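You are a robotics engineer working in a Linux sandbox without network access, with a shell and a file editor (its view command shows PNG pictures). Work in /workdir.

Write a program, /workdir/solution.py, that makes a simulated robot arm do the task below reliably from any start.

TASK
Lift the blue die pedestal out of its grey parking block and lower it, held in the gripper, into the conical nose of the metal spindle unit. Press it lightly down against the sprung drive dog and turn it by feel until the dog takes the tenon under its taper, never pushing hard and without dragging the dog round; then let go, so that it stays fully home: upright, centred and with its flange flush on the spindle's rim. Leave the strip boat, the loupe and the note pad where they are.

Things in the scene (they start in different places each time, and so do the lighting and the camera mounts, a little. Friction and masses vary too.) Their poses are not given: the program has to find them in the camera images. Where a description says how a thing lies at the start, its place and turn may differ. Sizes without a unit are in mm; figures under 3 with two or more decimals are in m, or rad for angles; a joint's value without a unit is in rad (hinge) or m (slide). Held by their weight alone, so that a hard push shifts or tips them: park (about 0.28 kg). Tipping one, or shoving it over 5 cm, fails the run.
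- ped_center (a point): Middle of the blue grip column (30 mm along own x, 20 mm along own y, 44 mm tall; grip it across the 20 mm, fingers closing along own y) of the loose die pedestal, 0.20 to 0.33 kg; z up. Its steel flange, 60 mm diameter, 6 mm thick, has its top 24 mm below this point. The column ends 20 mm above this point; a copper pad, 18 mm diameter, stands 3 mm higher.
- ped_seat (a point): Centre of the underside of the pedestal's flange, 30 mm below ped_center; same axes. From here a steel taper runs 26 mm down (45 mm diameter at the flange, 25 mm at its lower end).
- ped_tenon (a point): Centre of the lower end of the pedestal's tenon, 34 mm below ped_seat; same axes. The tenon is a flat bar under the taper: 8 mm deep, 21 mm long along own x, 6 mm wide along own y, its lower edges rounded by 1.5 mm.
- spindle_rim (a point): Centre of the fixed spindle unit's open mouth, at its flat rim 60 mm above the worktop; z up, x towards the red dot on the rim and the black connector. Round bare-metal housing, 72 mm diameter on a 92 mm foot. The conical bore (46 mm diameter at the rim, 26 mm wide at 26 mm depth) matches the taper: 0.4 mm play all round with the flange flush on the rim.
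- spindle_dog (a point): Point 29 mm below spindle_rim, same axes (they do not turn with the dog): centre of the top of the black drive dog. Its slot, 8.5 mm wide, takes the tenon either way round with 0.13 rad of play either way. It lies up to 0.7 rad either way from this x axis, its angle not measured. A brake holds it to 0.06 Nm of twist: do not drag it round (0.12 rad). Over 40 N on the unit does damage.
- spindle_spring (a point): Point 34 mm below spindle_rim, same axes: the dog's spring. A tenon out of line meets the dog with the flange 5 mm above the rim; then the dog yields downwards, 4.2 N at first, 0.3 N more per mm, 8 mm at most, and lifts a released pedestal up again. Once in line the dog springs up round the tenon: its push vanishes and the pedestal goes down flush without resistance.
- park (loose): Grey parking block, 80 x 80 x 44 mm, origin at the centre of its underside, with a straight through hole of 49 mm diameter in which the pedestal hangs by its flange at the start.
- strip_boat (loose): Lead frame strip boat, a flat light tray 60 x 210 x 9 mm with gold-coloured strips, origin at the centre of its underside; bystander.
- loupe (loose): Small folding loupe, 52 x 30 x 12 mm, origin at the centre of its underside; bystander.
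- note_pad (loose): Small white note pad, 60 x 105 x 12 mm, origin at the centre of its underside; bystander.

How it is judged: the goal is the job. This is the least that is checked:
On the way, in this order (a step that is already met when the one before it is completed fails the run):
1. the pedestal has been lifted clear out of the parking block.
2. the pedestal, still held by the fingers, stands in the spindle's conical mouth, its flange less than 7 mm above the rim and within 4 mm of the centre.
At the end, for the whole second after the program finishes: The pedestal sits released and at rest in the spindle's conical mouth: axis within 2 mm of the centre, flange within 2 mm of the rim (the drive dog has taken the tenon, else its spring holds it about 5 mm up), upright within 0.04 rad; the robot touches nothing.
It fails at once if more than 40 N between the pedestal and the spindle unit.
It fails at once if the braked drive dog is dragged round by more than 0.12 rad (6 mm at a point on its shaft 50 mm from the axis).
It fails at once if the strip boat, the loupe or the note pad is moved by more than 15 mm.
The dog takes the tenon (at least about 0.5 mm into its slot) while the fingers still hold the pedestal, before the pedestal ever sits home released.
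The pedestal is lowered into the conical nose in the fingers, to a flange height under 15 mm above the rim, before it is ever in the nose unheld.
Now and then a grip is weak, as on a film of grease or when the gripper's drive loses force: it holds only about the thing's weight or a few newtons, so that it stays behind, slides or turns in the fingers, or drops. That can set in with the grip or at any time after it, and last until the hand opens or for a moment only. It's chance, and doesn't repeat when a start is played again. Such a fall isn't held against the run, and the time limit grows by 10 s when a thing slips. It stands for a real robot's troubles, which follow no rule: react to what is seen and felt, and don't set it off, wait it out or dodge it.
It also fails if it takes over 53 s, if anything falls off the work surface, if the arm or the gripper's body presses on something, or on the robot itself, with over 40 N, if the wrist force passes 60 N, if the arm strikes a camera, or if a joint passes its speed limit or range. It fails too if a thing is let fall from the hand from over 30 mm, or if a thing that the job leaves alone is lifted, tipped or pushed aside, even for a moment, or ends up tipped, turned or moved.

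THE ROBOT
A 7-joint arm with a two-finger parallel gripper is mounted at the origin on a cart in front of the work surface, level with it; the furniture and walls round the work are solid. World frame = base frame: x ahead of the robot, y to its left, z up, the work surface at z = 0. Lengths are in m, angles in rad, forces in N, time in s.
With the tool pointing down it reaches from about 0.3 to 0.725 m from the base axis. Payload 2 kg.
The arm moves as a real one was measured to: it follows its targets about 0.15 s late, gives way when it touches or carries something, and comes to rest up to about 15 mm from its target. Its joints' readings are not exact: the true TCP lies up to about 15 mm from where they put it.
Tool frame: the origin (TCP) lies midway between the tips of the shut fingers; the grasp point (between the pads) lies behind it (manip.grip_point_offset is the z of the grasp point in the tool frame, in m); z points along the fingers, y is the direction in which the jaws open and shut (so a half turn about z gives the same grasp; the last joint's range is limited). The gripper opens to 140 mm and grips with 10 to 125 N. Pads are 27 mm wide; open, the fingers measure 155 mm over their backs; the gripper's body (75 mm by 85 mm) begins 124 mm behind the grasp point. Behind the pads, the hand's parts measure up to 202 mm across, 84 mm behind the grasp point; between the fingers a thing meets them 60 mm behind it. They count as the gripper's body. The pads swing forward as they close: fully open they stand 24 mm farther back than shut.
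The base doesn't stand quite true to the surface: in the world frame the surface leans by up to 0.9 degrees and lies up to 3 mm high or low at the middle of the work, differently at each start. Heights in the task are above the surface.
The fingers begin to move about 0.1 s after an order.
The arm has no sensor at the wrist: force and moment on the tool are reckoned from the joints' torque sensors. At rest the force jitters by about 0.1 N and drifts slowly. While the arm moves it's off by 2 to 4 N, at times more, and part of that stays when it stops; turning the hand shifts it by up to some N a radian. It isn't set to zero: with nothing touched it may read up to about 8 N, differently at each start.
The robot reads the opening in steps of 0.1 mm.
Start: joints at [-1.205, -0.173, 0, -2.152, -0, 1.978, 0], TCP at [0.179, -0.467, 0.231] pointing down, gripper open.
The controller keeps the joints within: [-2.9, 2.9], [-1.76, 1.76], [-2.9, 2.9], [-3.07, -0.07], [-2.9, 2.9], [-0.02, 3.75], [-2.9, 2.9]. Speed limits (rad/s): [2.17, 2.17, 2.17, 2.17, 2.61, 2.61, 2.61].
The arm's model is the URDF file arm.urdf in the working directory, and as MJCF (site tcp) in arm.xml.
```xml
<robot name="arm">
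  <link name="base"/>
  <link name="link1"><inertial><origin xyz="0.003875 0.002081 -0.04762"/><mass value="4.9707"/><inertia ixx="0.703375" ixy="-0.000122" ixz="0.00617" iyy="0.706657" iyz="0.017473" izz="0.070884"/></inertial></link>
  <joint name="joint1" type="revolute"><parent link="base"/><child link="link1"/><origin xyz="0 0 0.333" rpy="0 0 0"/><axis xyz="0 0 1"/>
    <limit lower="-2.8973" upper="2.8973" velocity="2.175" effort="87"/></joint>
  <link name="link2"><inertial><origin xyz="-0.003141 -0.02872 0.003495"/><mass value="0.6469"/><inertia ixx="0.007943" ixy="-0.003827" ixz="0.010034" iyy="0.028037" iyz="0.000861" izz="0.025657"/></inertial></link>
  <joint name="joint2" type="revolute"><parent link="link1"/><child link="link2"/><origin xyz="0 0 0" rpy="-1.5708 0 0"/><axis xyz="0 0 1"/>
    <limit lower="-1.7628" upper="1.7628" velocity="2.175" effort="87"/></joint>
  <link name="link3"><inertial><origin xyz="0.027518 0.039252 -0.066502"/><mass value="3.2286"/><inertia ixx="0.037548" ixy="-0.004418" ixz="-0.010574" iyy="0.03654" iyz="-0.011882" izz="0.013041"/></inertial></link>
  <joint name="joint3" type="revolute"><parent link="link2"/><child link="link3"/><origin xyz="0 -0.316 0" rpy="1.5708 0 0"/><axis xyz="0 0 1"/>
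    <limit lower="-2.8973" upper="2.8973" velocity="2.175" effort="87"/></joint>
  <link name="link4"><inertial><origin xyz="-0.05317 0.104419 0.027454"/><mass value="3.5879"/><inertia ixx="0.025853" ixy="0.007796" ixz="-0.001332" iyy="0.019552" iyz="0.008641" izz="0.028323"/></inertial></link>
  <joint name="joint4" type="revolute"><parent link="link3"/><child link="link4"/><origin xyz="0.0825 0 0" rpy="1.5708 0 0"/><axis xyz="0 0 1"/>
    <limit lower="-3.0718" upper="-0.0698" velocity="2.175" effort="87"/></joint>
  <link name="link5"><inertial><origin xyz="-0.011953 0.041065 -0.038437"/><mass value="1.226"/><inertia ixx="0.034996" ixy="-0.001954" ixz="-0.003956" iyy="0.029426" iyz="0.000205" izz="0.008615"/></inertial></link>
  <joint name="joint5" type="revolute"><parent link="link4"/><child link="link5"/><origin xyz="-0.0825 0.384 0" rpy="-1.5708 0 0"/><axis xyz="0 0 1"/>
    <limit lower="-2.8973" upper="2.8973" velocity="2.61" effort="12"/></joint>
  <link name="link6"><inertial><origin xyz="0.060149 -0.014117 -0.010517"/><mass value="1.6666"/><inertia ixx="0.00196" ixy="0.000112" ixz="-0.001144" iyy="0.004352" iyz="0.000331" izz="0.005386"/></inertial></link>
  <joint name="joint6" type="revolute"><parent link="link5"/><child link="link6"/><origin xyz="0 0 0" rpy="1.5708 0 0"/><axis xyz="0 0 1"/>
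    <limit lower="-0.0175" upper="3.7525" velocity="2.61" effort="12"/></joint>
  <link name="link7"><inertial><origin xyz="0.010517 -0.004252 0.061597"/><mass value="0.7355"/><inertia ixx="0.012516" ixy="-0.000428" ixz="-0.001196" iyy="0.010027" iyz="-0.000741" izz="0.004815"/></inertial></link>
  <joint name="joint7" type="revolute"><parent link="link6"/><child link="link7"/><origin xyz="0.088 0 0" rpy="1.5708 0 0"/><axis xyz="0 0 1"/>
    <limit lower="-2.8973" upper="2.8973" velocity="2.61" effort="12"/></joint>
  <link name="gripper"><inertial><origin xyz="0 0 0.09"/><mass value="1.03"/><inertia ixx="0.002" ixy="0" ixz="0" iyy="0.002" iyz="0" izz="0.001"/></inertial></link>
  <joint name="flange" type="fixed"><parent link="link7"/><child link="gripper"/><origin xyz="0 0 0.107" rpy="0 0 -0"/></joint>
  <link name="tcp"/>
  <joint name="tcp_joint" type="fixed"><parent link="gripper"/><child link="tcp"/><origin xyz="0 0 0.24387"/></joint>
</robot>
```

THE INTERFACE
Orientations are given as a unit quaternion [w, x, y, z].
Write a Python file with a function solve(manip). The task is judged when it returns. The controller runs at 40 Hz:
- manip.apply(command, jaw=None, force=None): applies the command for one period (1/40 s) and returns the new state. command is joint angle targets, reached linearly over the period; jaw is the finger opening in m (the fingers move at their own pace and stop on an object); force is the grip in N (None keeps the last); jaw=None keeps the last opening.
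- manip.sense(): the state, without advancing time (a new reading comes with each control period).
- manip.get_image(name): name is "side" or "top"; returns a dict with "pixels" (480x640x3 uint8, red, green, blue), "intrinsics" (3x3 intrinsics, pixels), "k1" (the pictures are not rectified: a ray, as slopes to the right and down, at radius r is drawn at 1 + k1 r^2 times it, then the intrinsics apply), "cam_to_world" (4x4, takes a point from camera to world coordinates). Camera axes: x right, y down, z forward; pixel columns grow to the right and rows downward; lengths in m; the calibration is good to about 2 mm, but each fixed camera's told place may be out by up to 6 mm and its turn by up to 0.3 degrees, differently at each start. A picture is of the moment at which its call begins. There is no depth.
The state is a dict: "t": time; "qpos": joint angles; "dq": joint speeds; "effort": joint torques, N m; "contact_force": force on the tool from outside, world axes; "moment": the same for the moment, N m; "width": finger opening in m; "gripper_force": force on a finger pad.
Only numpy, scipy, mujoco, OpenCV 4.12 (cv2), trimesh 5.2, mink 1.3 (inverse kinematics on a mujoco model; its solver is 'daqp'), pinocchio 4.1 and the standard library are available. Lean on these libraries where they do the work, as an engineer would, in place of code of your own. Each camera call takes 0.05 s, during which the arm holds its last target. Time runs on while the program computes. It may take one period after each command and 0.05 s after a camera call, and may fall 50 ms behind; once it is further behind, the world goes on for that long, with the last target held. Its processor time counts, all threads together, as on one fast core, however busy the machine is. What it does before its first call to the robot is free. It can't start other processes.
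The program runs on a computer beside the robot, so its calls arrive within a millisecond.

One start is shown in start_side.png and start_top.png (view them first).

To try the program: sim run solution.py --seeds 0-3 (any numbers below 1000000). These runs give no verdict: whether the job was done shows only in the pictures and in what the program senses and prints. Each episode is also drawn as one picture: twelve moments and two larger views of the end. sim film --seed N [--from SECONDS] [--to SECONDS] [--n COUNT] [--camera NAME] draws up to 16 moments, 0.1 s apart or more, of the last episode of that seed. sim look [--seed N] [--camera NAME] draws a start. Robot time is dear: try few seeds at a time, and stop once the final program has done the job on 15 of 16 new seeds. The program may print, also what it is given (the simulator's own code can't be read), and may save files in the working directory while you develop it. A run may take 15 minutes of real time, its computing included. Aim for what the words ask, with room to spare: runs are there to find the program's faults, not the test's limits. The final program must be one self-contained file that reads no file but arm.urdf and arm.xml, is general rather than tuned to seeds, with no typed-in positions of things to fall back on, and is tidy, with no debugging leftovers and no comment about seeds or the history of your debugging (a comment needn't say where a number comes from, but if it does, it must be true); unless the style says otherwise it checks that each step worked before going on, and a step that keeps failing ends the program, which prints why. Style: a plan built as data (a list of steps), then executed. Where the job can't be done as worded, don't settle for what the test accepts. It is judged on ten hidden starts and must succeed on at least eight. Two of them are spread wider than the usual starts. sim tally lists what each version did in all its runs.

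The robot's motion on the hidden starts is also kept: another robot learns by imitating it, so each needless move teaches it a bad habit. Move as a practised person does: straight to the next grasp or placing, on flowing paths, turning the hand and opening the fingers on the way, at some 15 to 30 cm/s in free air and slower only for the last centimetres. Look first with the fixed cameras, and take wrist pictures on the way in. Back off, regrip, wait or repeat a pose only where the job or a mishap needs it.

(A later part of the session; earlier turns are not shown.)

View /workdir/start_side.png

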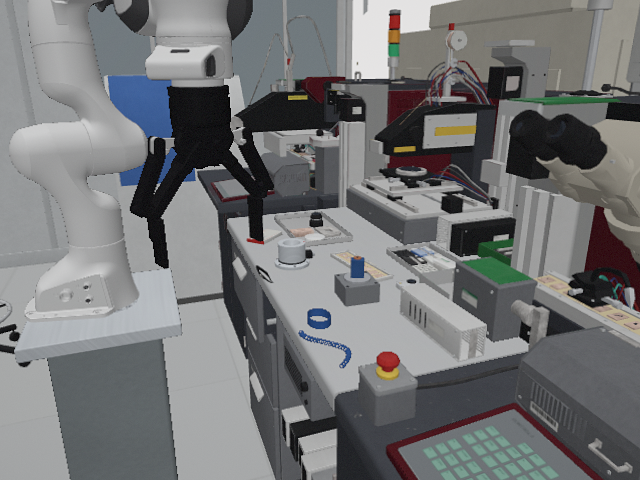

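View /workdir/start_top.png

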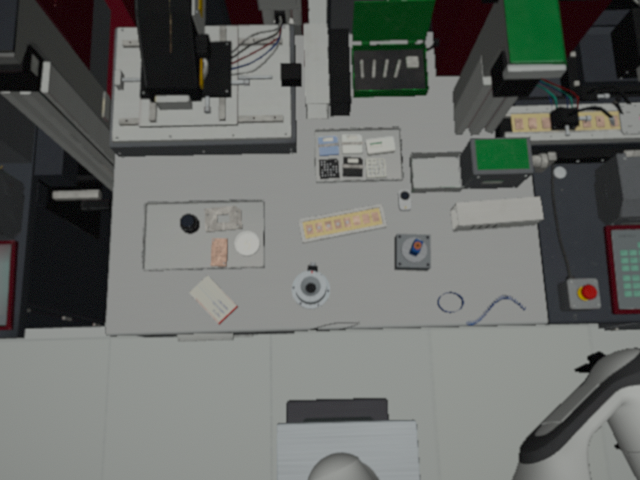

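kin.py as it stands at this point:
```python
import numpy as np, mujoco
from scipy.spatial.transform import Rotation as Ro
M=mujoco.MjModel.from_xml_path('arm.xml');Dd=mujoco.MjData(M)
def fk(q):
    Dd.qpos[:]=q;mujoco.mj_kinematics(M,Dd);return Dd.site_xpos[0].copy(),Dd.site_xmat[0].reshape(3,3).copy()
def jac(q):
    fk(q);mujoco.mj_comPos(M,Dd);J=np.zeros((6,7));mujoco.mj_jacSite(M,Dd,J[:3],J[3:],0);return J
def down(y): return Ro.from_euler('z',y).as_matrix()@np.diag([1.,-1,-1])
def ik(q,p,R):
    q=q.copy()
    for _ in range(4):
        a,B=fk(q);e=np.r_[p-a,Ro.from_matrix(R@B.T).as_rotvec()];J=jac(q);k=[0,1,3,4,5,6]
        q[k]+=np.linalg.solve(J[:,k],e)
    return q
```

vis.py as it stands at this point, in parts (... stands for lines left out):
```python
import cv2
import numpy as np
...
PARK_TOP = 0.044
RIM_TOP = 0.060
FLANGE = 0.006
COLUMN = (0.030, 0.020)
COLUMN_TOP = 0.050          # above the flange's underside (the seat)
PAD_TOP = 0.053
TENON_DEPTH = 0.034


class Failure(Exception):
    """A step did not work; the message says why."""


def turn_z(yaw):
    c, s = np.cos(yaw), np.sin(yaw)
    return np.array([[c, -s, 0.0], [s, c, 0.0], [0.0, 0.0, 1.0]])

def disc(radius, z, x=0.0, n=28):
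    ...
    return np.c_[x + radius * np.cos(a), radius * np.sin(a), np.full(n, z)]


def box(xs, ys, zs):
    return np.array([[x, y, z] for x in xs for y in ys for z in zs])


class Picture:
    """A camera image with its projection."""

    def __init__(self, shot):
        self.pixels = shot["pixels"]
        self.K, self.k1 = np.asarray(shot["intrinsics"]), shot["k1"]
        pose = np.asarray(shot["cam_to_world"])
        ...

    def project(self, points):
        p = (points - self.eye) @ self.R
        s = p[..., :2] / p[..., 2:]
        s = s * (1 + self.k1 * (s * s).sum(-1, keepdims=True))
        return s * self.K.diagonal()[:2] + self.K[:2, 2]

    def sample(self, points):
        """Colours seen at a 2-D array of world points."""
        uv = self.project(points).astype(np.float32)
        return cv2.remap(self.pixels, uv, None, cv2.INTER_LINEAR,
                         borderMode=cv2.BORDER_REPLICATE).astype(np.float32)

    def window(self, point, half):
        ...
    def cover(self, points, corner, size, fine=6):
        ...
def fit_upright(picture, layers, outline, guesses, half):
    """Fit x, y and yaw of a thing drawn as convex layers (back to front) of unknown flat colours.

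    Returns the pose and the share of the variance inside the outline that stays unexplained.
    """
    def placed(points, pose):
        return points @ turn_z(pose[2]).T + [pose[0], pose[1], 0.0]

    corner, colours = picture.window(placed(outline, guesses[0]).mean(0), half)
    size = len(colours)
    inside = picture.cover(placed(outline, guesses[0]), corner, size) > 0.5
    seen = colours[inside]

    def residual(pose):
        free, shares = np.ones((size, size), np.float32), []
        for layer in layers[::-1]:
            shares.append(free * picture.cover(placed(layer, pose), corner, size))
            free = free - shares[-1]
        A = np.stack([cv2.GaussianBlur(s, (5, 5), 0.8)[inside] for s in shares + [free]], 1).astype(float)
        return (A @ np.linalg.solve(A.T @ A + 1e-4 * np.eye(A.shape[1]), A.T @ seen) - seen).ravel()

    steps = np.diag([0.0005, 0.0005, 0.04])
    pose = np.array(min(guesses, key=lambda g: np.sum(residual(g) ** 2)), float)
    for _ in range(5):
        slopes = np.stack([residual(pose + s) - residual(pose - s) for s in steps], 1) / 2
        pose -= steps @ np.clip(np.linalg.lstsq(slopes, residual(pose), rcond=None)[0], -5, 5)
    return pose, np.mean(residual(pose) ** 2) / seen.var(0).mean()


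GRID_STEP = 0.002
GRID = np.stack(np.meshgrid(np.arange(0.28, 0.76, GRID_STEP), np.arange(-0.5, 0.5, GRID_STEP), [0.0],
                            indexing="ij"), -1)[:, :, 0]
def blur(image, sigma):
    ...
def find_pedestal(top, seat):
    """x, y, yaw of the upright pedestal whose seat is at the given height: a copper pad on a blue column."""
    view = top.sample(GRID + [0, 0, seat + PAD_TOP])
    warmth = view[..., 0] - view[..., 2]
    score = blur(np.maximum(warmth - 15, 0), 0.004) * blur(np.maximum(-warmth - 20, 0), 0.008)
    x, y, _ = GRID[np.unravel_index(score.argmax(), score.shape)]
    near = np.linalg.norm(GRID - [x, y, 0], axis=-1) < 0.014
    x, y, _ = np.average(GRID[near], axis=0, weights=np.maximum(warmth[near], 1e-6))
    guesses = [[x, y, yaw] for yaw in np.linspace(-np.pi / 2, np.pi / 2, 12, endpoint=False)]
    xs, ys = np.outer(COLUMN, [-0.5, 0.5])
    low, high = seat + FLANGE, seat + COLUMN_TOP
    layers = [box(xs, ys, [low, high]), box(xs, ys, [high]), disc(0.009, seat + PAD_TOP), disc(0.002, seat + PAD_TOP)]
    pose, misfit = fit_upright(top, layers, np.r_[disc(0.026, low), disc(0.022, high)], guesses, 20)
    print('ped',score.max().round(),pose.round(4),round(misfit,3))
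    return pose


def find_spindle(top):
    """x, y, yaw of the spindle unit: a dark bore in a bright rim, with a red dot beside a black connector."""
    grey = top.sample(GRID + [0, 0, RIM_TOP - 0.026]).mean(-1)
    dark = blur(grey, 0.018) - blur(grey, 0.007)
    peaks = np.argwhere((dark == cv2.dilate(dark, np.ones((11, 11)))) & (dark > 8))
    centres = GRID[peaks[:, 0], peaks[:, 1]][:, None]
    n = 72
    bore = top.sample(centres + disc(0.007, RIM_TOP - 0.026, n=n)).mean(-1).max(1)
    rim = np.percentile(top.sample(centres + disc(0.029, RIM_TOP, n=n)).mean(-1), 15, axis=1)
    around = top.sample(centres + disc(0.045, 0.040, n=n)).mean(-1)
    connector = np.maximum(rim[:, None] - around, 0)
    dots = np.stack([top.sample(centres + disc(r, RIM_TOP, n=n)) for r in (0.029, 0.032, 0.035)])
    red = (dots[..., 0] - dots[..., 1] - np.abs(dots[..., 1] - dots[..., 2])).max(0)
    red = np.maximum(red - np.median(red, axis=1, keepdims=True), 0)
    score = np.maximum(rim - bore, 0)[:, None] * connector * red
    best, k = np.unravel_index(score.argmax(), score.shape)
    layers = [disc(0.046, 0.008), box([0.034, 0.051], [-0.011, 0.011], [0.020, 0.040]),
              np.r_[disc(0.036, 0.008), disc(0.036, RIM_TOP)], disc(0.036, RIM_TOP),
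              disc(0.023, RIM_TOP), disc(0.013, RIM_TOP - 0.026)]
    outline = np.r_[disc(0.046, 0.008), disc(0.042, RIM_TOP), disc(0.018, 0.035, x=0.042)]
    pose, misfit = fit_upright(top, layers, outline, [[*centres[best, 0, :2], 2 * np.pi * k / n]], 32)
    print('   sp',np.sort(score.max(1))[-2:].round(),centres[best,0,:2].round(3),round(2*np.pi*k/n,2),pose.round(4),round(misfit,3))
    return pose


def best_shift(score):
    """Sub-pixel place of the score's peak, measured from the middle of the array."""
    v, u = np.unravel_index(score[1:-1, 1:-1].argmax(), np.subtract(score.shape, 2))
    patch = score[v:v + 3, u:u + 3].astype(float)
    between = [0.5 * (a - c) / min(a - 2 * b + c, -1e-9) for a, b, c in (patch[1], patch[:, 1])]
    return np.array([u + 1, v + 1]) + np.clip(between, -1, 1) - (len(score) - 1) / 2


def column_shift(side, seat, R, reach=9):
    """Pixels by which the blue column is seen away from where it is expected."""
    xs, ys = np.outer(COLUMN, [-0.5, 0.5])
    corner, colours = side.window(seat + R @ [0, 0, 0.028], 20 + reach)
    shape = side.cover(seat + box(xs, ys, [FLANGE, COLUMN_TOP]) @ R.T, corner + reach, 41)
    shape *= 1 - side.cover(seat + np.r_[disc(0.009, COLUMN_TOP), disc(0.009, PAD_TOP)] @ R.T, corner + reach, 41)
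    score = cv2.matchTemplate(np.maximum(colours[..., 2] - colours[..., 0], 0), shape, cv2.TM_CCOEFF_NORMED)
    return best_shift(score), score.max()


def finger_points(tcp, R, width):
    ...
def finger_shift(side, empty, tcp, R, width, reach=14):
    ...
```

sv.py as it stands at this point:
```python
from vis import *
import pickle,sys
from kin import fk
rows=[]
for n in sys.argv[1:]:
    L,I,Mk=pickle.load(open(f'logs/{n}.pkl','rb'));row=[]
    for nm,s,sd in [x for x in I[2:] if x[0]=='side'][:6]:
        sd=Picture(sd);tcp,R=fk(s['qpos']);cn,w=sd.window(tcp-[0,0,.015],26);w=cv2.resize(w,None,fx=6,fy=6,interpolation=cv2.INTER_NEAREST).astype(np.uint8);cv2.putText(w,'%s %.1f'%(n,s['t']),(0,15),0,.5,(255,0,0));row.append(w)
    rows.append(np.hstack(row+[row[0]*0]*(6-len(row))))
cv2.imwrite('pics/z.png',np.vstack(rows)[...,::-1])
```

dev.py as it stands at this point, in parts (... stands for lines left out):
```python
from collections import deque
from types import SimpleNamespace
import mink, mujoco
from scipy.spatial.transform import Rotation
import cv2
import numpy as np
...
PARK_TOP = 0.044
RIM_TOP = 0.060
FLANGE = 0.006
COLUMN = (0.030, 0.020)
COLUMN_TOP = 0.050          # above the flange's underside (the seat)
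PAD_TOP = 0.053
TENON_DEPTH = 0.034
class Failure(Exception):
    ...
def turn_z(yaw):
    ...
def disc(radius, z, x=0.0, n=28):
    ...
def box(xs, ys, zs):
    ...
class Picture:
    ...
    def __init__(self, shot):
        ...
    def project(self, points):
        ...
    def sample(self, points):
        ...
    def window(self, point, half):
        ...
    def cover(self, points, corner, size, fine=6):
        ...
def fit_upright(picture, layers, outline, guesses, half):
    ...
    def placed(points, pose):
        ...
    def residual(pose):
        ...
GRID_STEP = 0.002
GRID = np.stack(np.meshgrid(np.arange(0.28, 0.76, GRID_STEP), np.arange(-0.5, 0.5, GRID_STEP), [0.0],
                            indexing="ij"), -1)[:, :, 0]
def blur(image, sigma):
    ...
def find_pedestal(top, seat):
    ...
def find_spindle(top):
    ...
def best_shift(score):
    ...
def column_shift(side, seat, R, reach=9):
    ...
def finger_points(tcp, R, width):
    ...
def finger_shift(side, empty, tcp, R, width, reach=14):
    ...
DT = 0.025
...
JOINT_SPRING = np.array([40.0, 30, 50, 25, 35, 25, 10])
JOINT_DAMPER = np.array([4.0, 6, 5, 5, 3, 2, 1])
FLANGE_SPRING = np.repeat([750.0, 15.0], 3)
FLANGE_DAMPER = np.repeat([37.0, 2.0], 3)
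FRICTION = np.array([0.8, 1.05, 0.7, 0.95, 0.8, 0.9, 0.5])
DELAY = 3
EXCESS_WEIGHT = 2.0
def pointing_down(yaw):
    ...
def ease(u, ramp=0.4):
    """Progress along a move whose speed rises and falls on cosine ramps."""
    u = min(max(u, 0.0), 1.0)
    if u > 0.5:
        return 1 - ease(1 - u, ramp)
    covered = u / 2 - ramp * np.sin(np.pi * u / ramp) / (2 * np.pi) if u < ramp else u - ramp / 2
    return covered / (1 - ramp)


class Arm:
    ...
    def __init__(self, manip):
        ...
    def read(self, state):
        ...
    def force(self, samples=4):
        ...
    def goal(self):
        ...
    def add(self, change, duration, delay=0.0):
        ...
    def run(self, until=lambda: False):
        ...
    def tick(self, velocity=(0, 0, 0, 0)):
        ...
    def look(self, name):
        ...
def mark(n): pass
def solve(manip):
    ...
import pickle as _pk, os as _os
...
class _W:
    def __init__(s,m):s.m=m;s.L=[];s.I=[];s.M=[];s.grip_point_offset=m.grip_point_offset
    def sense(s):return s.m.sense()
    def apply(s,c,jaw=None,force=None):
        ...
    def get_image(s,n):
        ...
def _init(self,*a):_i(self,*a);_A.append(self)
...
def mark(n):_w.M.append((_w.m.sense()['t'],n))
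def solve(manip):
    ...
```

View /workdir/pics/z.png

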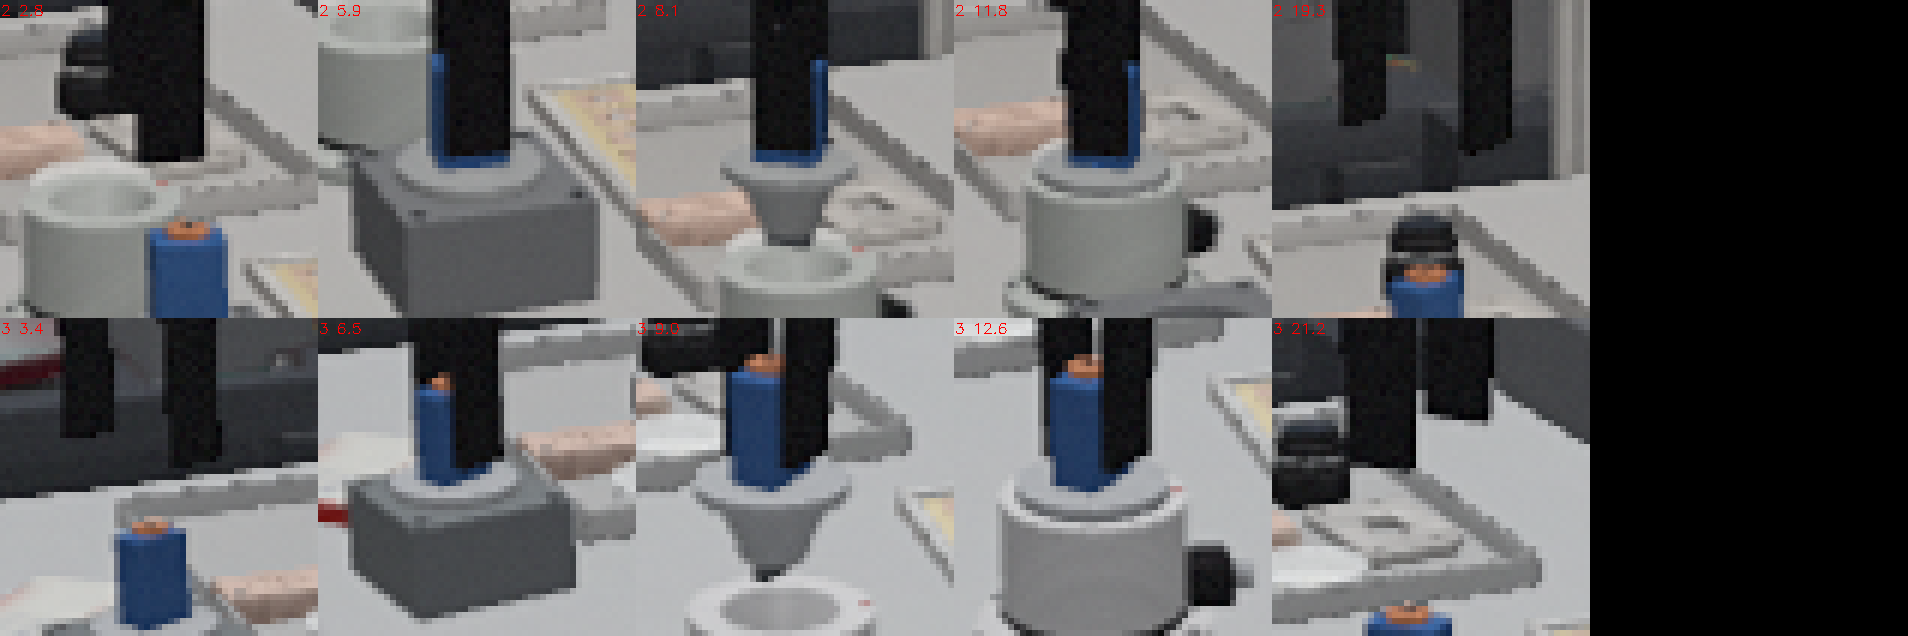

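```bash
cd /workdir; python3 - <<'E'
s=open('vis.py').read()
a=s.index("def column_shift")
s=s[:a]+'''def blueness(colours):
    """1 where a pixel shows the column's blue, 0 where it does not."""
    blue = colours[..., 2] - colours[..., 0] - np.median(np.maximum(colours[..., 2] - colours[..., 0], 0)).clip(0, 10)
    return np.clip(blue / max(0.85 * np.percentile(blue[blue > 20], 60), 30), 0, 1) * (blue > 8) if (blue > 20).any() else 0 * blue


def column_shift(side, seat, R, hidden_by=None, reach=14):
    """Pixels by which the blue column is seen away from where it is expected, and the share of it that is seen."""
    xs, ys = np.outer(COLUMN, [-0.5, 0.5])
    half = 20
    corner, colours = side.window(seat + R @ [0, 0, 0.028], half + reach)
    shape, pad = (side.cover(seat + points @ R.T, corner + reach, 2 * half + 1) for points in
                  (box(xs, ys, [FLANGE, COLUMN_TOP]), np.r_[disc(0.009, COLUMN_TOP), disc(0.009, PAD_TOP)]))
    shape *= 1 - pad
    blue = blueness(colours)
    hidden = 0 * blue if hidden_by is None else side.cover(hidden_by, corner, len(blue))
    overlap = cv2.matchTemplate((blue * (1 - hidden)).astype(np.float32), shape, cv2.TM_CCORR)
    area = cv2.matchTemplate((1 - hidden).astype(np.float32), shape, cv2.TM_CCORR)
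    score = 2 * overlap - area
    return best_shift(score), (overlap / np.maximum(area, 10)).flat[score.argmax()]


def finger_points(tcp, R, width, eye):
    """Corners of the lower parts of the two fingers, the one nearer the eye first."""
    tip = np.sqrt(0.1 ** 2 - (width / 2 - 0.005) ** 2) - 0.1
    xs = [-0.0135, 0.0135]
    finger = np.r_[box(xs, width / 2 + np.array([0, 0.0075]), [tip]),
                   box(xs, width / 2 + np.array([0, 0.010]), [tip - 0.060])]
    near = np.sign((eye - tcp) @ R[:, 1])
    return [tcp + (finger * [1, side, 1]) @ R.T for side in (near, -near)]


def finger_shift(side, empty, tcp, R, width, reach=14):
    """Pixels by which the black fingers are seen away from where the joints put them, and how well they match.

    `empty` is a picture from the same camera with the hand elsewhere.
    """
    half = 26
    corner, colours = side.window(tcp, half + reach)
    seen, behind = colours.mean(-1), empty.window(tcp, half + reach)[1].mean(-1)
    near, far = (side.cover(f, corner + reach, 2 * half + 1) for f in finger_points(tcp, R, width, side.eye))
    shape = np.minimum(near + far, 1)
    template = (2 * shape - 1) * cv2.dilate(shape, np.ones((7, 7)))
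    top_row = int(side.project(tcp + [0, 0, 0.035])[1] - corner[1] - reach)
    template[:top_row] = near[:top_row] = 0
    contrast = np.maximum(behind - np.percentile(seen, 2), 1)
    black = np.clip(2 * (behind - seen) / contrast - 1, -1, 1) * np.minimum(contrast / 25, 1) ** 2
    blue = blueness(colours).astype(np.float32)
    score = (cv2.matchTemplate((black * (1 - blue)).astype(np.float32), template, cv2.TM_CCORR)
             - 2 * cv2.matchTemplate(blue, near, cv2.TM_CCORR)) / np.abs(template).sum()
    return best_shift(score), score.max()
'''
open('vis.py','w').write(s)
E
cat > sv.py <<'E'
from vis import *
import pickle,sys
from kin import fk
np.set_printoptions(precision=2,suppress=True)
rows=[]
for n in sys.argv[1:]:
    L,I,Mk=pickle.load(open(f'logs/{n}.pkl','rb'));row=[];e=Picture(I[1][2]);ped=find_pedestal(Picture(I[0][2]),PARK_TOP)
    for k,(nm,s,sd) in enumerate([x for x in I[2:] if x[0]=='side'][:5]):
        sd=Picture(sd);tcp,R=fk(s['qpos']);cn,w=sd.window(tcp-[0,0,.01],23);w=cv2.resize(w,None,fx=8,fy=8,interpolation=cv2.INTER_NEAREST).astype(np.uint8);cv2.putText(w,'%s %.1f'%(n,s['t']),(0,15),0,.5,(255,0,0))
        wd=max(s['width'],.02);fs,q=finger_shift(sd,e,tcp,R,wd)
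        H=np.stack([sd.project(tcp+d)-sd.project(tcp) for d in np.eye(3)*1e-3],1)/1e-3;t2=tcp+np.linalg.pinv(H)@fs;F=finger_points(t2,R,wd,sd.eye)
        if s['width']<.03:Rp=R@np.diag([1,-1,-1]);seat=t2-[0,0,.015];cs,q2=column_shift(sd,seat,Rp,F[0]);ex=np.linalg.solve(H@Rp[:,[0,2]],cs)*1e3
        else:Rp=turn_z(ped[2]);seat=np.r_[ped[:2],PARK_TOP];cs,q2=column_shift(sd,seat,Rp);ex=''
        print(n,k,fs,round(q,2),cs,round(q2,2),ex)
        for f,sh in((F[0],0),(F[1],0),(seat+box([-.015,.015],[-.01,.01],[.006,.05])@Rp.T,cs)):
            uv=(sd.project(f)+sh-cn+.5)*8-.5;cv2.polylines(w,[cv2.convexHull((uv*16).astype(np.int32))],True,(0,255,0) if sh is not cs else (255,255,0),1,cv2.LINE_AA,4)
        row.append(w)
    rows.append(np.hstack(row+[row[0]*0]*(5-len(row))))
cv2.imwrite('pics/z.png',np.vstack(rows)[...,::-1])
E
python3 sv.py 2 3
```

View /workdir/pics/z.png

```text
ped 446.0 [ 0.51 -0.05 -0.2 ] 0.073
2 0 [-0.15  2.7 ] 0.77 [4.37 1.72] 0.88 
2 1 [ -0.27 -13.22] 0.61 [ 0.87 -6.57] -0.0 [ 2.45 16.8 ]
2 2 [-1.02 -4.28] 0.53 [-0.44 -2.68] 0.35 [-0.99  7.24]
2 3 [-1.05  2.19] 0.56 [-0.04 -0.14] 0.77 [-0.09  0.38]
2 4 [-0.44  2.2 ] 0.73 [ -9.81 -14.  ] 0.39 
ped 489.0 [0.45 0.17 0.44] 0.07
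3 0 [-2.65  2.23] 0.49 [-2.25 -0.74] 0.84 
3 1 [ -3.2  -10.61] 0.47 [-1.01 12.6 ] 0.51 [ -6.18 -34.95]
3 2 [ -2.08 -11.35] 0.6 [-1.4 14. ] 0.64 [ -6.88 -31.39]
3 3 [ -2.39 -10.96] 0.58 [-1.11 13.14] 0.64 [ -5.96 -30.06]
3 4 [-1.77  2.12] 0.75 [-13. -13.] 0.0
```

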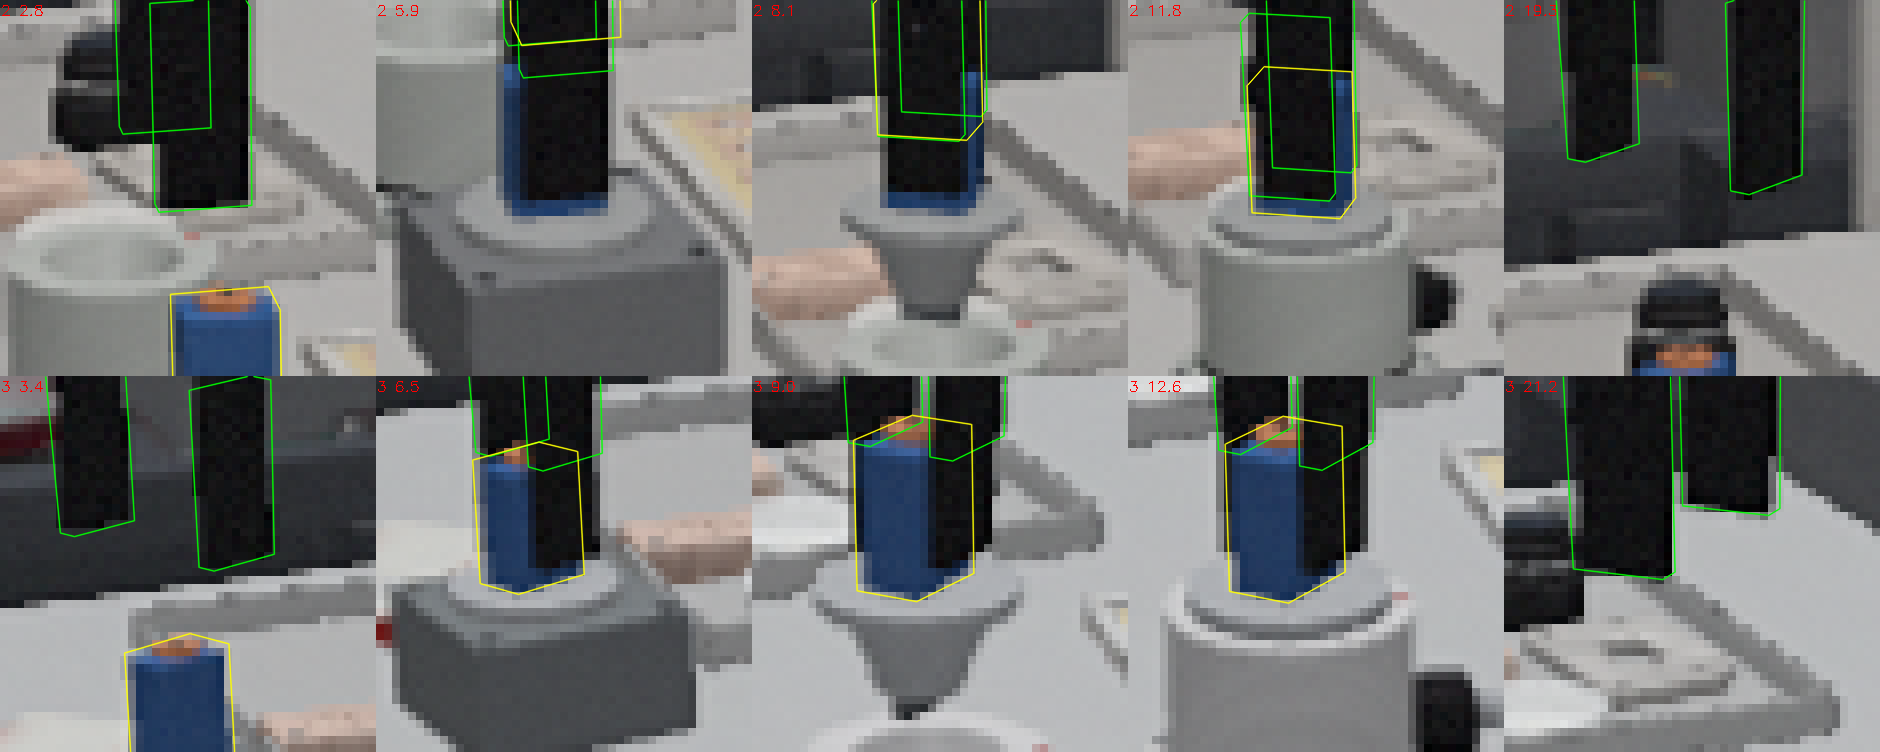

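```bash
cd /workdir; cat > solution.py <<'E'
"""Move the die pedestal from its parking block into the spindle and engage the drive dog by feel.

The top camera finds the two parts. The side camera and the first touch of a finger tell how far the
hand is from where its joints put it. The arm is springy, so the dog is felt in the hand's height:
the hand stalls on the dog, sinks as the dog yields, and drops when the slot takes the tenon.
"""
from collections import deque, namedtuple
from types import SimpleNamespace

import cv2
import mink
import mujoco
import numpy as np
from scipy.spatial.transform import Rotation

cv2.setNumThreads(1)

# The parts (m, rad). Heights on the pedestal are measured from its seat, the flange's underside.
PARK_TOP = 0.044
RIM_TOP = 0.060
FLANGE = 0.006
COLUMN = (0.030, 0.020)
COLUMN_TOP = 0.050
PAD_TOP = 0.053
TAPER_DEPTH = 0.026
TENON_DEPTH = 0.034
DOG_LIFT = 0.005
SLOT_RANGE = 0.7

# The job (m, rad, N, s).
TIP_HEIGHT = 0.015          # finger tips above the seat when gripping
HOVER = 0.072               # finger tips above their gripping height when looking at them
LIFT = 0.085
OPENING = 0.074
CLOSING_SPEED = 0.05
GRIP = 50.0
WEIGHT = 2.6
SWEEP_START = 0.92          # beyond the slot's range and play, so the tenon first lands on the dog
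TURN_SPEED = 0.35
FORCE_LIMIT = 22.0

# The arm's drive, as identified from free motion: springs and dampers at the joints and at the
# flange, dry friction in the joints, some uncompensated weight, and orders that act three periods late.
DT = 0.025
JOINT_SPRING = np.array([40.0, 30, 50, 25, 35, 25, 10])
JOINT_DAMPER = np.array([4.0, 6, 5, 5, 3, 2, 1])
FLANGE_SPRING = np.repeat([750.0, 15.0], 3)
FLANGE_DAMPER = np.repeat([37.0, 2.0], 3)
FRICTION = np.array([0.8, 1.05, 0.7, 0.95, 0.8, 0.9, 0.5])
EXCESS_WEIGHT = 2.0
DELAY = 3

UP = np.array([0.0, 0.0, 1.0])


class Failure(Exception):
    """A step did not work; the message says why."""


class Dropped(Failure):
    """The pedestal has left the fingers."""


# ---------------------------------------------------------------- geometry

def turn_z(yaw):
    c, s = np.cos(yaw), np.sin(yaw)
    return np.array([[c, -s, 0.0], [s, c, 0.0], [0.0, 0.0, 1.0]])


def pointing_down(yaw):
    return turn_z(yaw) @ np.diag([1.0, -1.0, -1.0])


def half_turns(yaw, near):
    """The angle closest to `near` that differs from `yaw` by whole half turns."""
    return near + (yaw - near + np.pi / 2) % np.pi - np.pi / 2


def disc(radius, z, x=0.0, n=28):
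    a = np.linspace(0, 2 * np.pi, n, endpoint=False)
    return np.c_[x + radius * np.cos(a), radius * np.sin(a), np.full(n, z)]


def box(xs, ys, zs):
    return np.array([[x, y, z] for x in xs for y in ys for z in zs])


def column(*zs):
    return box(*np.outer(COLUMN, [-0.5, 0.5]), zs)


# ---------------------------------------------------------------- seeing

E
python3 - <<'E'
s=open('vis.py').read()
a=s.index("class Picture");b=s.index("def blueness")
v=s[a:b]
v=v.replace('''    def sample(self''','''    def slopes(self, point):
        """Pixels per metre for small moves of a world point (2 x 3)."""
        return (self.project(point + 0.001 * np.eye(3)) - self.project(point)).T / 0.001

    def sample(self''')
v=v.replace("    xs, ys = np.outer(COLUMN, [-0.5, 0.5])\n","").replace("box(xs, ys, [low, high]), box(xs, ys, [high])","column(low, high), column(high)")
import re
v=re.sub(r"    print\('ped'.*\n","    return pose if misfit < 0.25 and score.max() > 15 else None\n",v)
v=re.sub(r"    print\('   sp'.*\n","    return pose if misfit < 0.25 else None\n",v).replace("else None\n    return pose\n","else None\n").replace("RIM_TOP - 0.026","RIM_TOP - TAPER_DEPTH")
v+='''def blueness(colours):
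    """1 where a pixel shows the column's blue, 0 where it does not."""
    blue = colours[..., 2] - colours[..., 0]
    full = np.median(blue[blue > 25]) if (blue > 25).any() else 60.0
    return np.clip((blue / full - 0.2) / 0.6, 0, 1).astype(np.float32)


def column_shift(side, seat, yaw, reach=16):
    """Pixels by which the blue column is seen away from where it is expected, and how well it matches (0 to 1).

    Black pixels count neither for nor against it: a finger may be in front.
    """
    half = 20
    corner, colours = side.window(seat + 0.028 * UP, half + reach)
    shape, pad = (side.cover(seat + points @ turn_z(yaw).T, corner + reach, 2 * half + 1)
                  for points in (column(FLANGE, COLUMN_TOP), np.r_[disc(0.009, COLUMN_TOP), disc(0.009, PAD_TOP)]))
    shape *= 1 - pad
    blue, grey = blueness(colours), colours.mean(-1)
    other = (1 - blue) * np.clip((grey - np.percentile(grey, 2) - 12) / 20, 0, 1).astype(np.float32)
    score = cv2.matchTemplate(blue - other, shape, cv2.TM_CCORR) / shape.sum()
    return best_shift(score), score.max()


def column_rise(before, after, seat):
    """Height by which the column's lower edge has risen between two side pictures."""
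    edges = []
    for picture in (before, after):
        blue = blueness(picture.window(seat + 0.015 * UP, 12)[1])
        last = len(blue) - 2 - (blue[-2::-1] > 0.5).argmax(0)
        across = np.arange(len(blue))
        edges.append(np.where(blue[:-1].max(0) > 0.5, last + blue[last, across] + blue[last + 1, across], np.nan))
    change = edges[1] - edges[0]
    change = change[np.isfinite(change)]
    if len(change) < 4:
        raise Failure("the pedestal is not seen in the spindle")
    return np.median(change) / after.slopes(seat)[1, 2]


def finger_shift(side, empty, tcp, R, width, reach=14):
    """Pixels by which the black fingers are seen away from where the joints put them, and how well they match.

    `empty` is a picture from the same camera with the hand elsewhere.
    """
    tip = np.sqrt(0.1 ** 2 - (width / 2 - 0.005) ** 2) - 0.1       # the pads swing back as they open
    across = [-0.0135, 0.0135]
    finger = np.r_[box(across, [width / 2, width / 2 + 0.0075], [tip]),
                   box(across, [width / 2, width / 2 + 0.010], [tip - 0.060])]
    half = 30
    corner, colours = side.window(tcp, half + reach)
    seen, behind = colours.mean(-1), empty.window(tcp, half + reach)[1].mean(-1)
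    shape = np.maximum(*[side.cover(tcp + (finger * [1, s, 1]) @ R.T, corner + reach, 2 * half + 1) for s in (1, -1)])
    template = (2 * shape - 1) * cv2.dilate(shape, np.ones((7, 7)))
    template[:max(int(side.project(tcp + 0.035 * UP)[1] - corner[1] - reach), 0)] = 0
    contrast = np.maximum(behind - np.percentile(seen, 2), 1)
    black = np.clip(2 * (behind - seen) / contrast - 1, -1, 1) * np.minimum(contrast / 25, 1) ** 2
    score = cv2.matchTemplate(black.astype(np.float32), template, cv2.TM_CCORR) / np.abs(template).sum()
    return best_shift(score), score.max()


'''
open('solution.py','a').write(v)
E
cat >> solution.py <<'E'
# ---------------------------------------------------------------- moving

def ease(u, ramp=0.4):
    """Progress along a move whose speed rises and falls on cosine ramps."""
    u = min(max(u, 0.0), 1.0)
    if u > 0.5:
        return 1 - ease(1 - u, ramp)
    covered = u / 2 - ramp * np.sin(np.pi * u / ramp) / (2 * np.pi) if u < ramp else u - ramp / 2
    return covered / (1 - ramp)


class Arm:
    """Leads the downward-pointing tool through x, y, z, yaw along a sum of overlapping smooth moves."""

    def __init__(self, manip):
        self.manip = manip
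        self.model = mujoco.MjModel.from_xml_path("arm.xml")
        self.solver = mink.Configuration(self.model)
        self.measured = mink.Configuration(self.model)
        self.task = mink.FrameTask("tcp", "site", position_cost=1.0, orientation_cost=1.0)
        self.posture = mink.PostureTask(self.model, cost=[0, 0, 0.02, 0, 0, 0, 0])
        self.posture.set_target(np.zeros(7))
        self.forces = deque(maxlen=40)
        self.poses = deque(maxlen=40)
        self.read(manip.sense())
        self.solver.update(self.state["qpos"])
        self.reference = self.pose.copy()
        self.ordered = deque([self.pose.copy()] * (DELAY + 1), maxlen=DELAY + 1)
        self.moves = []
        self.velocity = np.zeros(4)
        self.trim = np.zeros(6)
        self.speed, self.accel, self.sliding = np.zeros((3, 7))
        self.load = 0.0
        self.yielding = False       # in contact: position errors are not corrected
        self.leaning = False        # the drive keeps cancelling the friction of the last move
        self.jaw = None
        self.grip = GRIP

    def read(self, state):
        self.state, self.width = state, state["width"]
        self.measured.update(state["qpos"])
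        site = self.measured.data.site("tcp")
        self.R = site.xmat.reshape(3, 3).copy()
        self.pose = np.r_[site.xpos, np.arctan2(self.R[1, 0], self.R[0, 0])]
        self.forces.append(state["contact_force"])
        self.poses.append(self.pose)

    def look(self, name):
        return Picture(self.manip.get_image(name))

    def force(self, samples, skip=0):
        """Mean of the latest force readings, leaving out the last `skip`."""
        return np.mean(list(self.forces)[::-1][skip:skip + samples], axis=0)

    def sunk(self, periods):
        return self.poses[-1 - periods][2] - self.pose[2]

    @property
    def give(self):
        """How far the tool stands from where it should be by now."""
        return self.pose[:3] - self.ordered[0][:3]

    @property
    def goal(self):
        return self.reference + sum(m.change * (1 - ease(m.time / m.duration)) for m in self.moves)

    def add(self, duration, delay=0.0, **target):
        """Add a move that brings any of x, y, z, yaw to new values."""
        goal = self.goal
        change = np.array([target.get(name, old) for name, old in zip(("x", "y", "z", "yaw"), goal)]) - goal
        self.moves.append(SimpleNamespace(change=change, duration=duration, time=-delay))

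    def brake(self):
        """Replace all moves with a smooth stop."""
        self.moves = []
        self.velocity = (self.ordered[-1] - self.ordered[-2]) / DT
        self.wait(0.3, agility=0.2)

    def wait(self, seconds, **options):
        for _ in range(round(seconds / DT)):
            self.tick(**options)

    def finish(self):
        while self.moves:
            self.tick()

    def tick(self, velocity=(0, 0, 0, 0), agility=0.35):
        """Advance one period along the moves, plus a steered velocity."""
        tilt = Rotation.from_matrix(pointing_down(self.ordered[0][3]) @ self.R.T).as_rotvec()
        error = np.r_[np.clip(-self.give, -0.003, 0.003) * (not self.yielding), np.clip(tilt, -0.015, 0.015)]
        self.trim += 2.0 * DT * np.abs(self.sliding).max() * error
        self.velocity += agility * (velocity - self.velocity)
        self.reference += self.velocity * DT
        for m in self.moves:
            self.reference += m.change * (ease((m.time + DT) / m.duration) - ease(m.time / m.duration))
            m.time += DT
        self.moves = [m for m in self.moves if m.time < m.duration]
        self.ordered.append(self.reference.copy())
        self.read(self.manip.apply(self.command(), jaw=self.jaw, force=self.grip))

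    def command(self):
        """Joint targets for the reference, stretched by what the drive's springs must supply."""
        before = self.solver.q
        self.task.set_target(mink.SE3.from_rotation_and_translation(
            mink.SO3.from_matrix(pointing_down(self.reference[3])), self.reference[:3]))
        for _ in range(2):
            self.solver.integrate_inplace(mink.solve_ik(self.solver, [self.task, self.posture], DT, "daqp", 1e-9), DT)
        q, data = self.solver.q, self.solver.data
        speed = (q - before) / DT
        self.accel += 0.6 * (np.clip((speed - self.speed) / DT, -5, 5) - self.accel)
        self.speed = speed
        sliding = np.clip(speed / 0.004, -1, 1)
        if self.leaning:
            sliding[1::2] = self.sliding[1::2]
        self.sliding += 0.4 * (sliding - self.sliding)
        tool, flange, inertial = np.zeros((6, 7)), np.zeros((6, 7)), np.zeros(7)
        mujoco.mj_jacSite(self.model, data, tool[:3], tool[3:], self.model.site("tcp").id)
        mujoco.mj_jacBody(self.model, data, flange[:3], flange[3:], self.model.body("gripper").id)
        mujoco.mj_makeM(self.model, data)
        mujoco.mj_mulM(self.model, data, inertial, self.accel)
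        spring = np.diag(JOINT_SPRING) + flange.T * FLANGE_SPRING @ flange
        damper = np.diag(JOINT_DAMPER) + flange.T * FLANGE_DAMPER @ flange
        torque = inertial + damper @ speed + 0.9 * FRICTION * self.sliding + tool[2] * (EXCESS_WEIGHT + self.load)
        return q + np.linalg.solve(spring, torque) + np.linalg.pinv(tool) @ self.trim


# ---------------------------------------------------------------- the job

class Job:
    """The steps of the job and what they hand on to each other."""

    def __init__(self, manip):
        self.arm = Arm(manip)
        self.empty = None                   # side picture with the hand away from the work
        self.seat, self.yaw = None, None    # where the pedestal stands, as the top camera sees it
        self.rim, self.rim_yaw = None, None
        self.offset = np.zeros(3)           # the joints' reckoning of a place minus the top camera's
        self.doubt = np.diag([0.008, 0.008, 0.006]) ** 2
        self.seen_offset = np.zeros(3)      # the side camera's reckoning of a place minus the joints'
        self.opening = OPENING
        self.in_spindle = False
        self.sense = 0                      # direction of the turn
        self.flush = None                   # tool height at which the flange meets the rim
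        self.on_dog = False
        self.pressed = None                 # side picture with the flange pressed on the rim

    def survey(self):
        top, self.empty = self.arm.look("top"), self.arm.look("side")
        pedestal, spindle = find_pedestal(top, PARK_TOP), find_spindle(top)
        if pedestal is None or spindle is None:
            raise Failure("the top camera does not show the " + ("pedestal" if pedestal is None else "spindle"))
        self.seat, self.yaw = np.r_[pedestal[:2], PARK_TOP], half_turns(pedestal[2], 0.0)
        self.rim, self.rim_yaw = np.r_[spindle[:2], RIM_TOP], half_turns(spindle[2], self.yaw)

    def grip_point(self):
        return self.seat + self.offset + TIP_HEIGHT * UP

    def reach(self):
        """Bring the open fingers over the column."""
        arm = self.arm
        x, y, z = self.grip_point() + HOVER * UP
        arm.jaw = self.opening
        duration = max(np.hypot(x - arm.goal[0], y - arm.goal[1]) / 0.21, abs(self.yaw - arm.goal[3]) / 0.8, 0.6)
        arm.add(duration, x=x, y=y, yaw=self.yaw)
        arm.add(min(duration, 1.5), delay=max(duration - 1.5, 0) + 0.15, z=z)
        while arm.moves and np.linalg.norm(arm.goal - arm.reference) > 0.0005:
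            arm.tick()

    def learn(self, slopes, measured, noise):
        """Kalman update of the hand's offset with a linear measurement of it."""
        gain = self.doubt @ slopes.T @ np.linalg.inv(slopes @ self.doubt @ slopes.T + noise ** 2 * np.eye(len(slopes)))
        self.offset = self.offset + gain @ (measured - slopes @ self.offset)
        self.doubt = self.doubt - gain @ slopes @ self.doubt

    def straddle(self):
        """Compare fingers and column in the side picture, and lower the fingers either side of the column."""
        arm = self.arm
        side = arm.look("side")
        fingers, finger_match = finger_shift(side, self.empty, arm.pose[:3], arm.R, arm.width)
        blue, column_match = column_shift(side, self.seat, self.yaw)
        print('straddle', fingers, finger_match, blue, column_match) #DBG
        if finger_match < 0.15 or column_match < 0.35:
            raise Failure("the side camera does not show the " + ("fingers" if finger_match < 0.15 else "column"))
        slopes = side.slopes(arm.pose[:3])
        self.seen_offset = np.linalg.pinv(slopes) @ fingers
        self.learn(slopes, blue - fingers, 0.3)
        x, y, z = self.grip_point()
        arm.add(0.5, x=x, y=y)
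        arm.add(0.95, z=z)
        while arm.moves:
            arm.tick()
            if arm.give[2] > 0.007:
                arm.moves = []
                self.opening = min(self.opening + 0.025, 0.12)
                arm.add(0.6, z=z + HOVER)
                arm.finish()
                raise Failure("a finger came down on something")

    def grip(self):
        """Close the fingers; when one touches first, move the hand so that it stays put while the other comes."""
        arm = self.arm
        across = turn_z(self.yaw)[:, 1]
        gap, calm, centred = None, None, False
        while arm.jaw > COLUMN[1] - 0.006:
            arm.jaw -= CLOSING_SPEED * DT
            arm.tick()
            if gap is None and arm.state["gripper_force"] > 0.02:
                gap, calm = max(arm.width - COLUMN[1], 0) / 2, arm.force(4, skip=1)
            if gap is not None and not centred:
                push = (arm.force(2) - calm) @ across
                centred = abs(push) > 0.45 and arm.width > COLUMN[1] + 0.001
                if centred:
                    print('touch', gap, push, arm.width) #DBG
                    here = across @ (arm.pose[:3] - self.seat)
                    self.learn(across[None], here + np.sign(push) * gap, 0.0005)
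                    x, y, z = self.grip_point()
                    arm.add(max(2 * gap / CLOSING_SPEED - 0.15, 0.25), x=x, y=y, z=z)
        arm.jaw = 0.0
        arm.finish()
        arm.wait(0.2)
        if abs(arm.width - COLUMN[1]) > 0.004:
            raise Failure(f"the fingers closed to {arm.width * 1000:.0f} mm, not on the column")
        print('grip', self.offset*1e3, (arm.pose[:3] - self.seat - TIP_HEIGHT * UP)*1e3, arm.width, arm.state['gripper_force']) #DBG
        self.offset = arm.pose[:3] - self.seat - TIP_HEIGHT * UP
        self.flush = self.rim[2] + self.offset[2] + TIP_HEIGHT
        arm.load = WEIGHT
        if self.in_spindle:
            self.flush -= DOG_LIFT
            arm.add(0.4, z=arm.goal[2] + 0.004)
            arm.finish()

    def check_held(self):
        if self.arm.width < COLUMN[1] - 0.006:
            raise Dropped("the pedestal slipped out of the fingers")

    def carry(self):
        """Lift the pedestal out and bring it over the mouth, turned to one end of the slot's range."""
        if self.in_spindle:
            return
        arm = self.arm
        self.sense = 1 if self.yaw < self.rim_yaw else -1
        x, y, _ = self.rim + self.offset
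        yaw = self.rim_yaw - self.sense * SWEEP_START
        duration = max(np.hypot(x - arm.goal[0], y - arm.goal[1]) / 0.18, abs(yaw - arm.goal[3]) / 0.8, 1.0)
        arm.add(0.9, z=arm.goal[2] + LIFT)
        arm.add(duration, delay=0.45, x=x, y=y, yaw=yaw)
        arm.add(0.6, delay=duration + 0.05, z=self.flush + TENON_DEPTH + 0.015)
        while arm.moves:
            arm.tick()
            self.check_held()
        side = arm.look("side")
        seat = arm.pose[:3] + self.seen_offset - TIP_HEIGHT * UP
        shift, match = column_shift(side, seat, yaw)
        slid = -shift[1] / side.slopes(seat)[1, 2]
        print('held', shift, match, slid) #DBG
        if match > 0.03 and slid > 0.005:
            self.flush += slid

    def steer(self, down=0.0, turn=0.0):
        """One period in the spindle, going along with the sideways push of the cone."""
        arm = self.arm
        pushed = arm.give[:2] * arm.yielding
        arm.tick(np.r_[3.0 * (pushed - np.clip(pushed, -0.0006, 0.0006)), -down, turn])
        self.check_held()

    def check_force(self, free):
        if np.linalg.norm(self.arm.force(3) - free) > FORCE_LIMIT:
            raise Failure("the pedestal jams in the spindle")

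    def lower(self):
        """Go down until something stops the hand. If that then yields, it is the dog: stay on it."""
        arm = self.arm
        self.free = arm.force(16)
        self.on_dog = False
        stall, stall_give, stalled = arm.pose[2], 0.0, False
        while True:
            height = arm.pose[2] - self.flush
            arm.yielding = arm.yielding or height < 0.022 or arm.give[2] > 0.003
            self.steer(down=0.008 if stalled else np.interp(height, [0.012, 0.028], [0.014, 0.05]))
            self.check_force(self.free)
            if stalled and stall - arm.pose[2] > 0.001:
                self.on_dog = True
                break
            if not stalled and stall - arm.pose[2] > 0.0004:
                stall, stall_give = arm.pose[2], arm.give[2]
            stalled = stalled or arm.give[2] - stall_give > 0.0028
            if arm.give[2] - stall_give > 0.011:
                break
            if height < -0.02:
                raise Failure("the pedestal meets nothing where the spindle should be")
        print('lower', self.on_dog, (stall - self.flush)*1e3, stall_give*1e3, arm.give*1e3, (arm.pose[:3]-self.rim-self.offset)[:2]*1e3, arm.force(4)-self.free) #DBG
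        if not self.on_dog and stall - self.flush > 0.016:
            raise Failure("the pedestal came down on the rim")
        self.flush = stall - DOG_LIFT * self.on_dog
        self.in_spindle = True

    def turn(self):
        """Turn until the dog's push vanishes and the hand drops."""
        if not self.on_dog:
            return
        arm = self.arm
        arm.leaning = True
        try:
            for _ in range(12):
                self.steer()
            print('hold', (arm.pose[2]-self.flush)*1e3, arm.force(6)-self.free) #DBG
            periods = 0
            while self.sense * (arm.pose[3] - self.rim_yaw) < SLOT_RANGE + 0.1:
                self.steer(turn=self.sense * TURN_SPEED)
                self.check_force(self.free)
                periods += 1
                if arm.sunk(min(periods, 12)) > 0.0012 or arm.pose[2] < self.flush + 0.0005:
                    print('drop', self.sense, arm.pose[3]-self.rim_yaw, (arm.pose[2]-self.flush)*1e3) #DBG
                    return
            self.sense = -self.sense
            raise Failure("the dog did not take the tenon")
        finally:
            arm.leaning = False

    def seat_home(self):
        """Press the flange on the rim, a little harder than the dog could push back."""
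        arm = self.arm
        while arm.give[2] < 0.009 or arm.sunk(6) > 0.0002:
            self.steer(down=0.015 * (arm.give[2] < 0.011))
            self.check_force(self.free)
            if arm.pose[2] < self.flush - 0.04:
                raise Failure("the flange does not meet the rim")
        print('seat', (arm.pose[2]-self.flush)*1e3, arm.force(4)-self.free) #DBG
        self.pressed = arm.look("side")
        self.seat, self.yaw = self.rim, arm.pose[3]
        self.offset[:2] = (arm.pose[:3] - self.rim)[:2]
        self.pressed_seat = arm.pose[:3] + self.seen_offset - TIP_HEIGHT * UP

    def release(self):
        """Ease off, let go, rise clear and see that the dog has not lifted the pedestal."""
        arm = self.arm
        x, y, z, _ = arm.pose
        arm.add(0.3, x=x, y=y, z=z - 0.001)
        arm.wait(0.15)
        arm.jaw, arm.load = 0.05, 0.0
        arm.wait(0.3)
        arm.yielding = False
        arm.add(0.8, z=z + HOVER)
        arm.finish()
        arm.wait(0.1)
        side = arm.look("side")
        shift, match = column_shift(side, self.pressed_seat, self.yaw)
        rise = column_rise(self.pressed, side, self.pressed_seat + np.linalg.pinv(side.slopes(self.pressed_seat)) @ shift)
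        print('rise', rise*1e3, shift, match) #DBG
        if rise > DOG_LIFT / 2:
            raise Failure("the dog lifted the pedestal again")


Step = namedtuple("Step", "name action retry_from")

PLAN = [
    Step("survey", Job.survey, "survey"),
    Step("reach", Job.reach, "reach"),
    Step("straddle", Job.straddle, "reach"),
    Step("grip", Job.grip, None),
    Step("carry", Job.carry, None),
    Step("lower", Job.lower, None),
    Step("turn", Job.turn, None),
    Step("seat", Job.seat_home, None),
    Step("release", Job.release, None),
]
TRIES = 3


def solve(manip):
    job = Job(manip)
    names = [step.name for step in PLAN]
    failures = dict.fromkeys(names, 0)
    index = 0
    while index < len(PLAN):
        step = PLAN[index]
        mark(step.name) #DBG
        try:
            step.action(job)
            index += 1
        except Failure as why:
            failures[step.name] += 1
            print(f"{step.name}: {why}")
            if step.retry_from is None or failures[step.name] >= TRIES:
                print("Giving up.")
                return
            index = names.index(step.retry_from)
    print("The pedestal is home in the spindle.")
E
cp solution.py src.py
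cat > mk.sh <<'E'
cat src.py harness.py > dev.py; grep -v '#DBG' src.py > solution.py
E
sh mk.sh; sim run dev.py --seeds 0-3
```

```text
seed 0: ran (10.25 s)
  peaks (forces smoothed over 0.04 s; joint_speed as a share of its limit): {'wrist_N': 9.22, 'joint_speed': 0.46}
  printed:
    straddle [-2.558  2.366] 0.50336283 [-2.184 -0.753] 0.67546433
    touch 0.007750500000000002 0.6984673778318774 0.031833
    grip [ 5.083 13.046  4.902] [ 6.091 12.409  7.845] 0.018471 48.734641671180725
    held [-0.239 -0.514] 0.51434636 -0.0012480381566388058
    lower False 31.28669926751003 -0.032372252636081456 [ 1.007  0.694 11.149] [1.331 0.814] [-2.571  1.231 11.443]
    lower: the pedestal came down on the rim
    Giving up.
    log 4
seed 1: ran (15.57 s)
  peaks (forces smoothed over 0.04 s; joint_speed as a share of its limit): {'wrist_N': 12.61, 'joint_speed': 0.48}
  printed:
    straddle [-0.025  2.729] 0.77282524 [4.547 1.73 ] 0.7340356
    touch 0.013383500000000001 -0.5137252987778601 0.043099000000000005
    grip [  6.005 -14.895   6.238] [  7.396 -16.07    6.804] 0.018471 48.68608832359314
    held [-0.831 -0.035] 0.16709639 -9.485279710654622e-05
    lower True 4.519180094211525 0.9429096022600392 [ 1.039 -0.099  5.097] [ 1.533 -0.113] [-1.74  -0.36   5.135]
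    hold 2.950180146151421 [-1.729  0.07   5.733]
    drop 1 0.19397045752084868 0.2918472153696505
    seat 0.11585076910738956 [-7.122  0.816 13.731]
    rise -0.0 [-1.155  0.117] 0.70050424
    The pedestal is home in the spindle.
    log 7
seed 2: ran (12.37 s)
  peaks (forces smoothed over 0.04 s; joint_speed as a share of its limit): {'wrist_N': 17.7, 'joint_speed': 0.36}
  printed:
    straddle [-2.223 -1.113] 0.7176783 [-2.38  -0.937] 0.7351443
    touch 0.006506000000000003 0.811033075293026 0.031833
    grip [ 2.575  7.978 -3.157] [ 3.308  8.601 -0.478] 0.018602 48.84164750576019
    held [-1.526 -0.456] 0.6149916 -0.0012368100014826756
    lower False 1.5197233761437974 5.464306465111396 [-0.303 -0.583 16.63 ] [ -0.425 -12.902] [-2.791 -2.348 18.902]
    seat -0.3127685862844287 [-2.791 -2.348 18.902]
    rise 2.6168778573727525 [-0.682 -1.117] 0.70947117
    release: the dog lifted the pedestal again
    Giving up.
    log 6
seed 3: ran (15.12 s)
  peaks (forces smoothed over 0.04 s; joint_speed as a share of its limit): {'wrist_N': 11.47, 'joint_speed': 0.34}
  printed:
    straddle [-0.94   2.297] 0.82830715 [-0.51   1.685] 0.69579923
    touch 0.0040170000000000015 -0.5709830840445415 0.028034000000000003
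    grip [-0.872 -3.96   2.803] [-0.092 -3.522  2.156] 0.018471 48.83688032627106
    held [-1.116  0.558] 0.54648775 0.0014964607991377352
    lower True 5.633366849005631 0.9379911465251106 [ 1.062 -0.148  5.474] [ 2.174 -0.21 ] [-0.356 -1.792  4.71 ]
    hold 2.9214604169241487 [0.439 0.367 3.711]
    turn: the dog did not take the tenon
    Giving up.
    log 5
seed 0 drawn, picture: /workdir/pics/film_29_0.png
seed 1 drawn, picture: /workdir/pics/film_29_1.png
seed 2 drawn, picture: /workdir/pics/film_29_2.png
seed 3 drawn, picture: /workdir/pics/film_29_3.png
4 run
```

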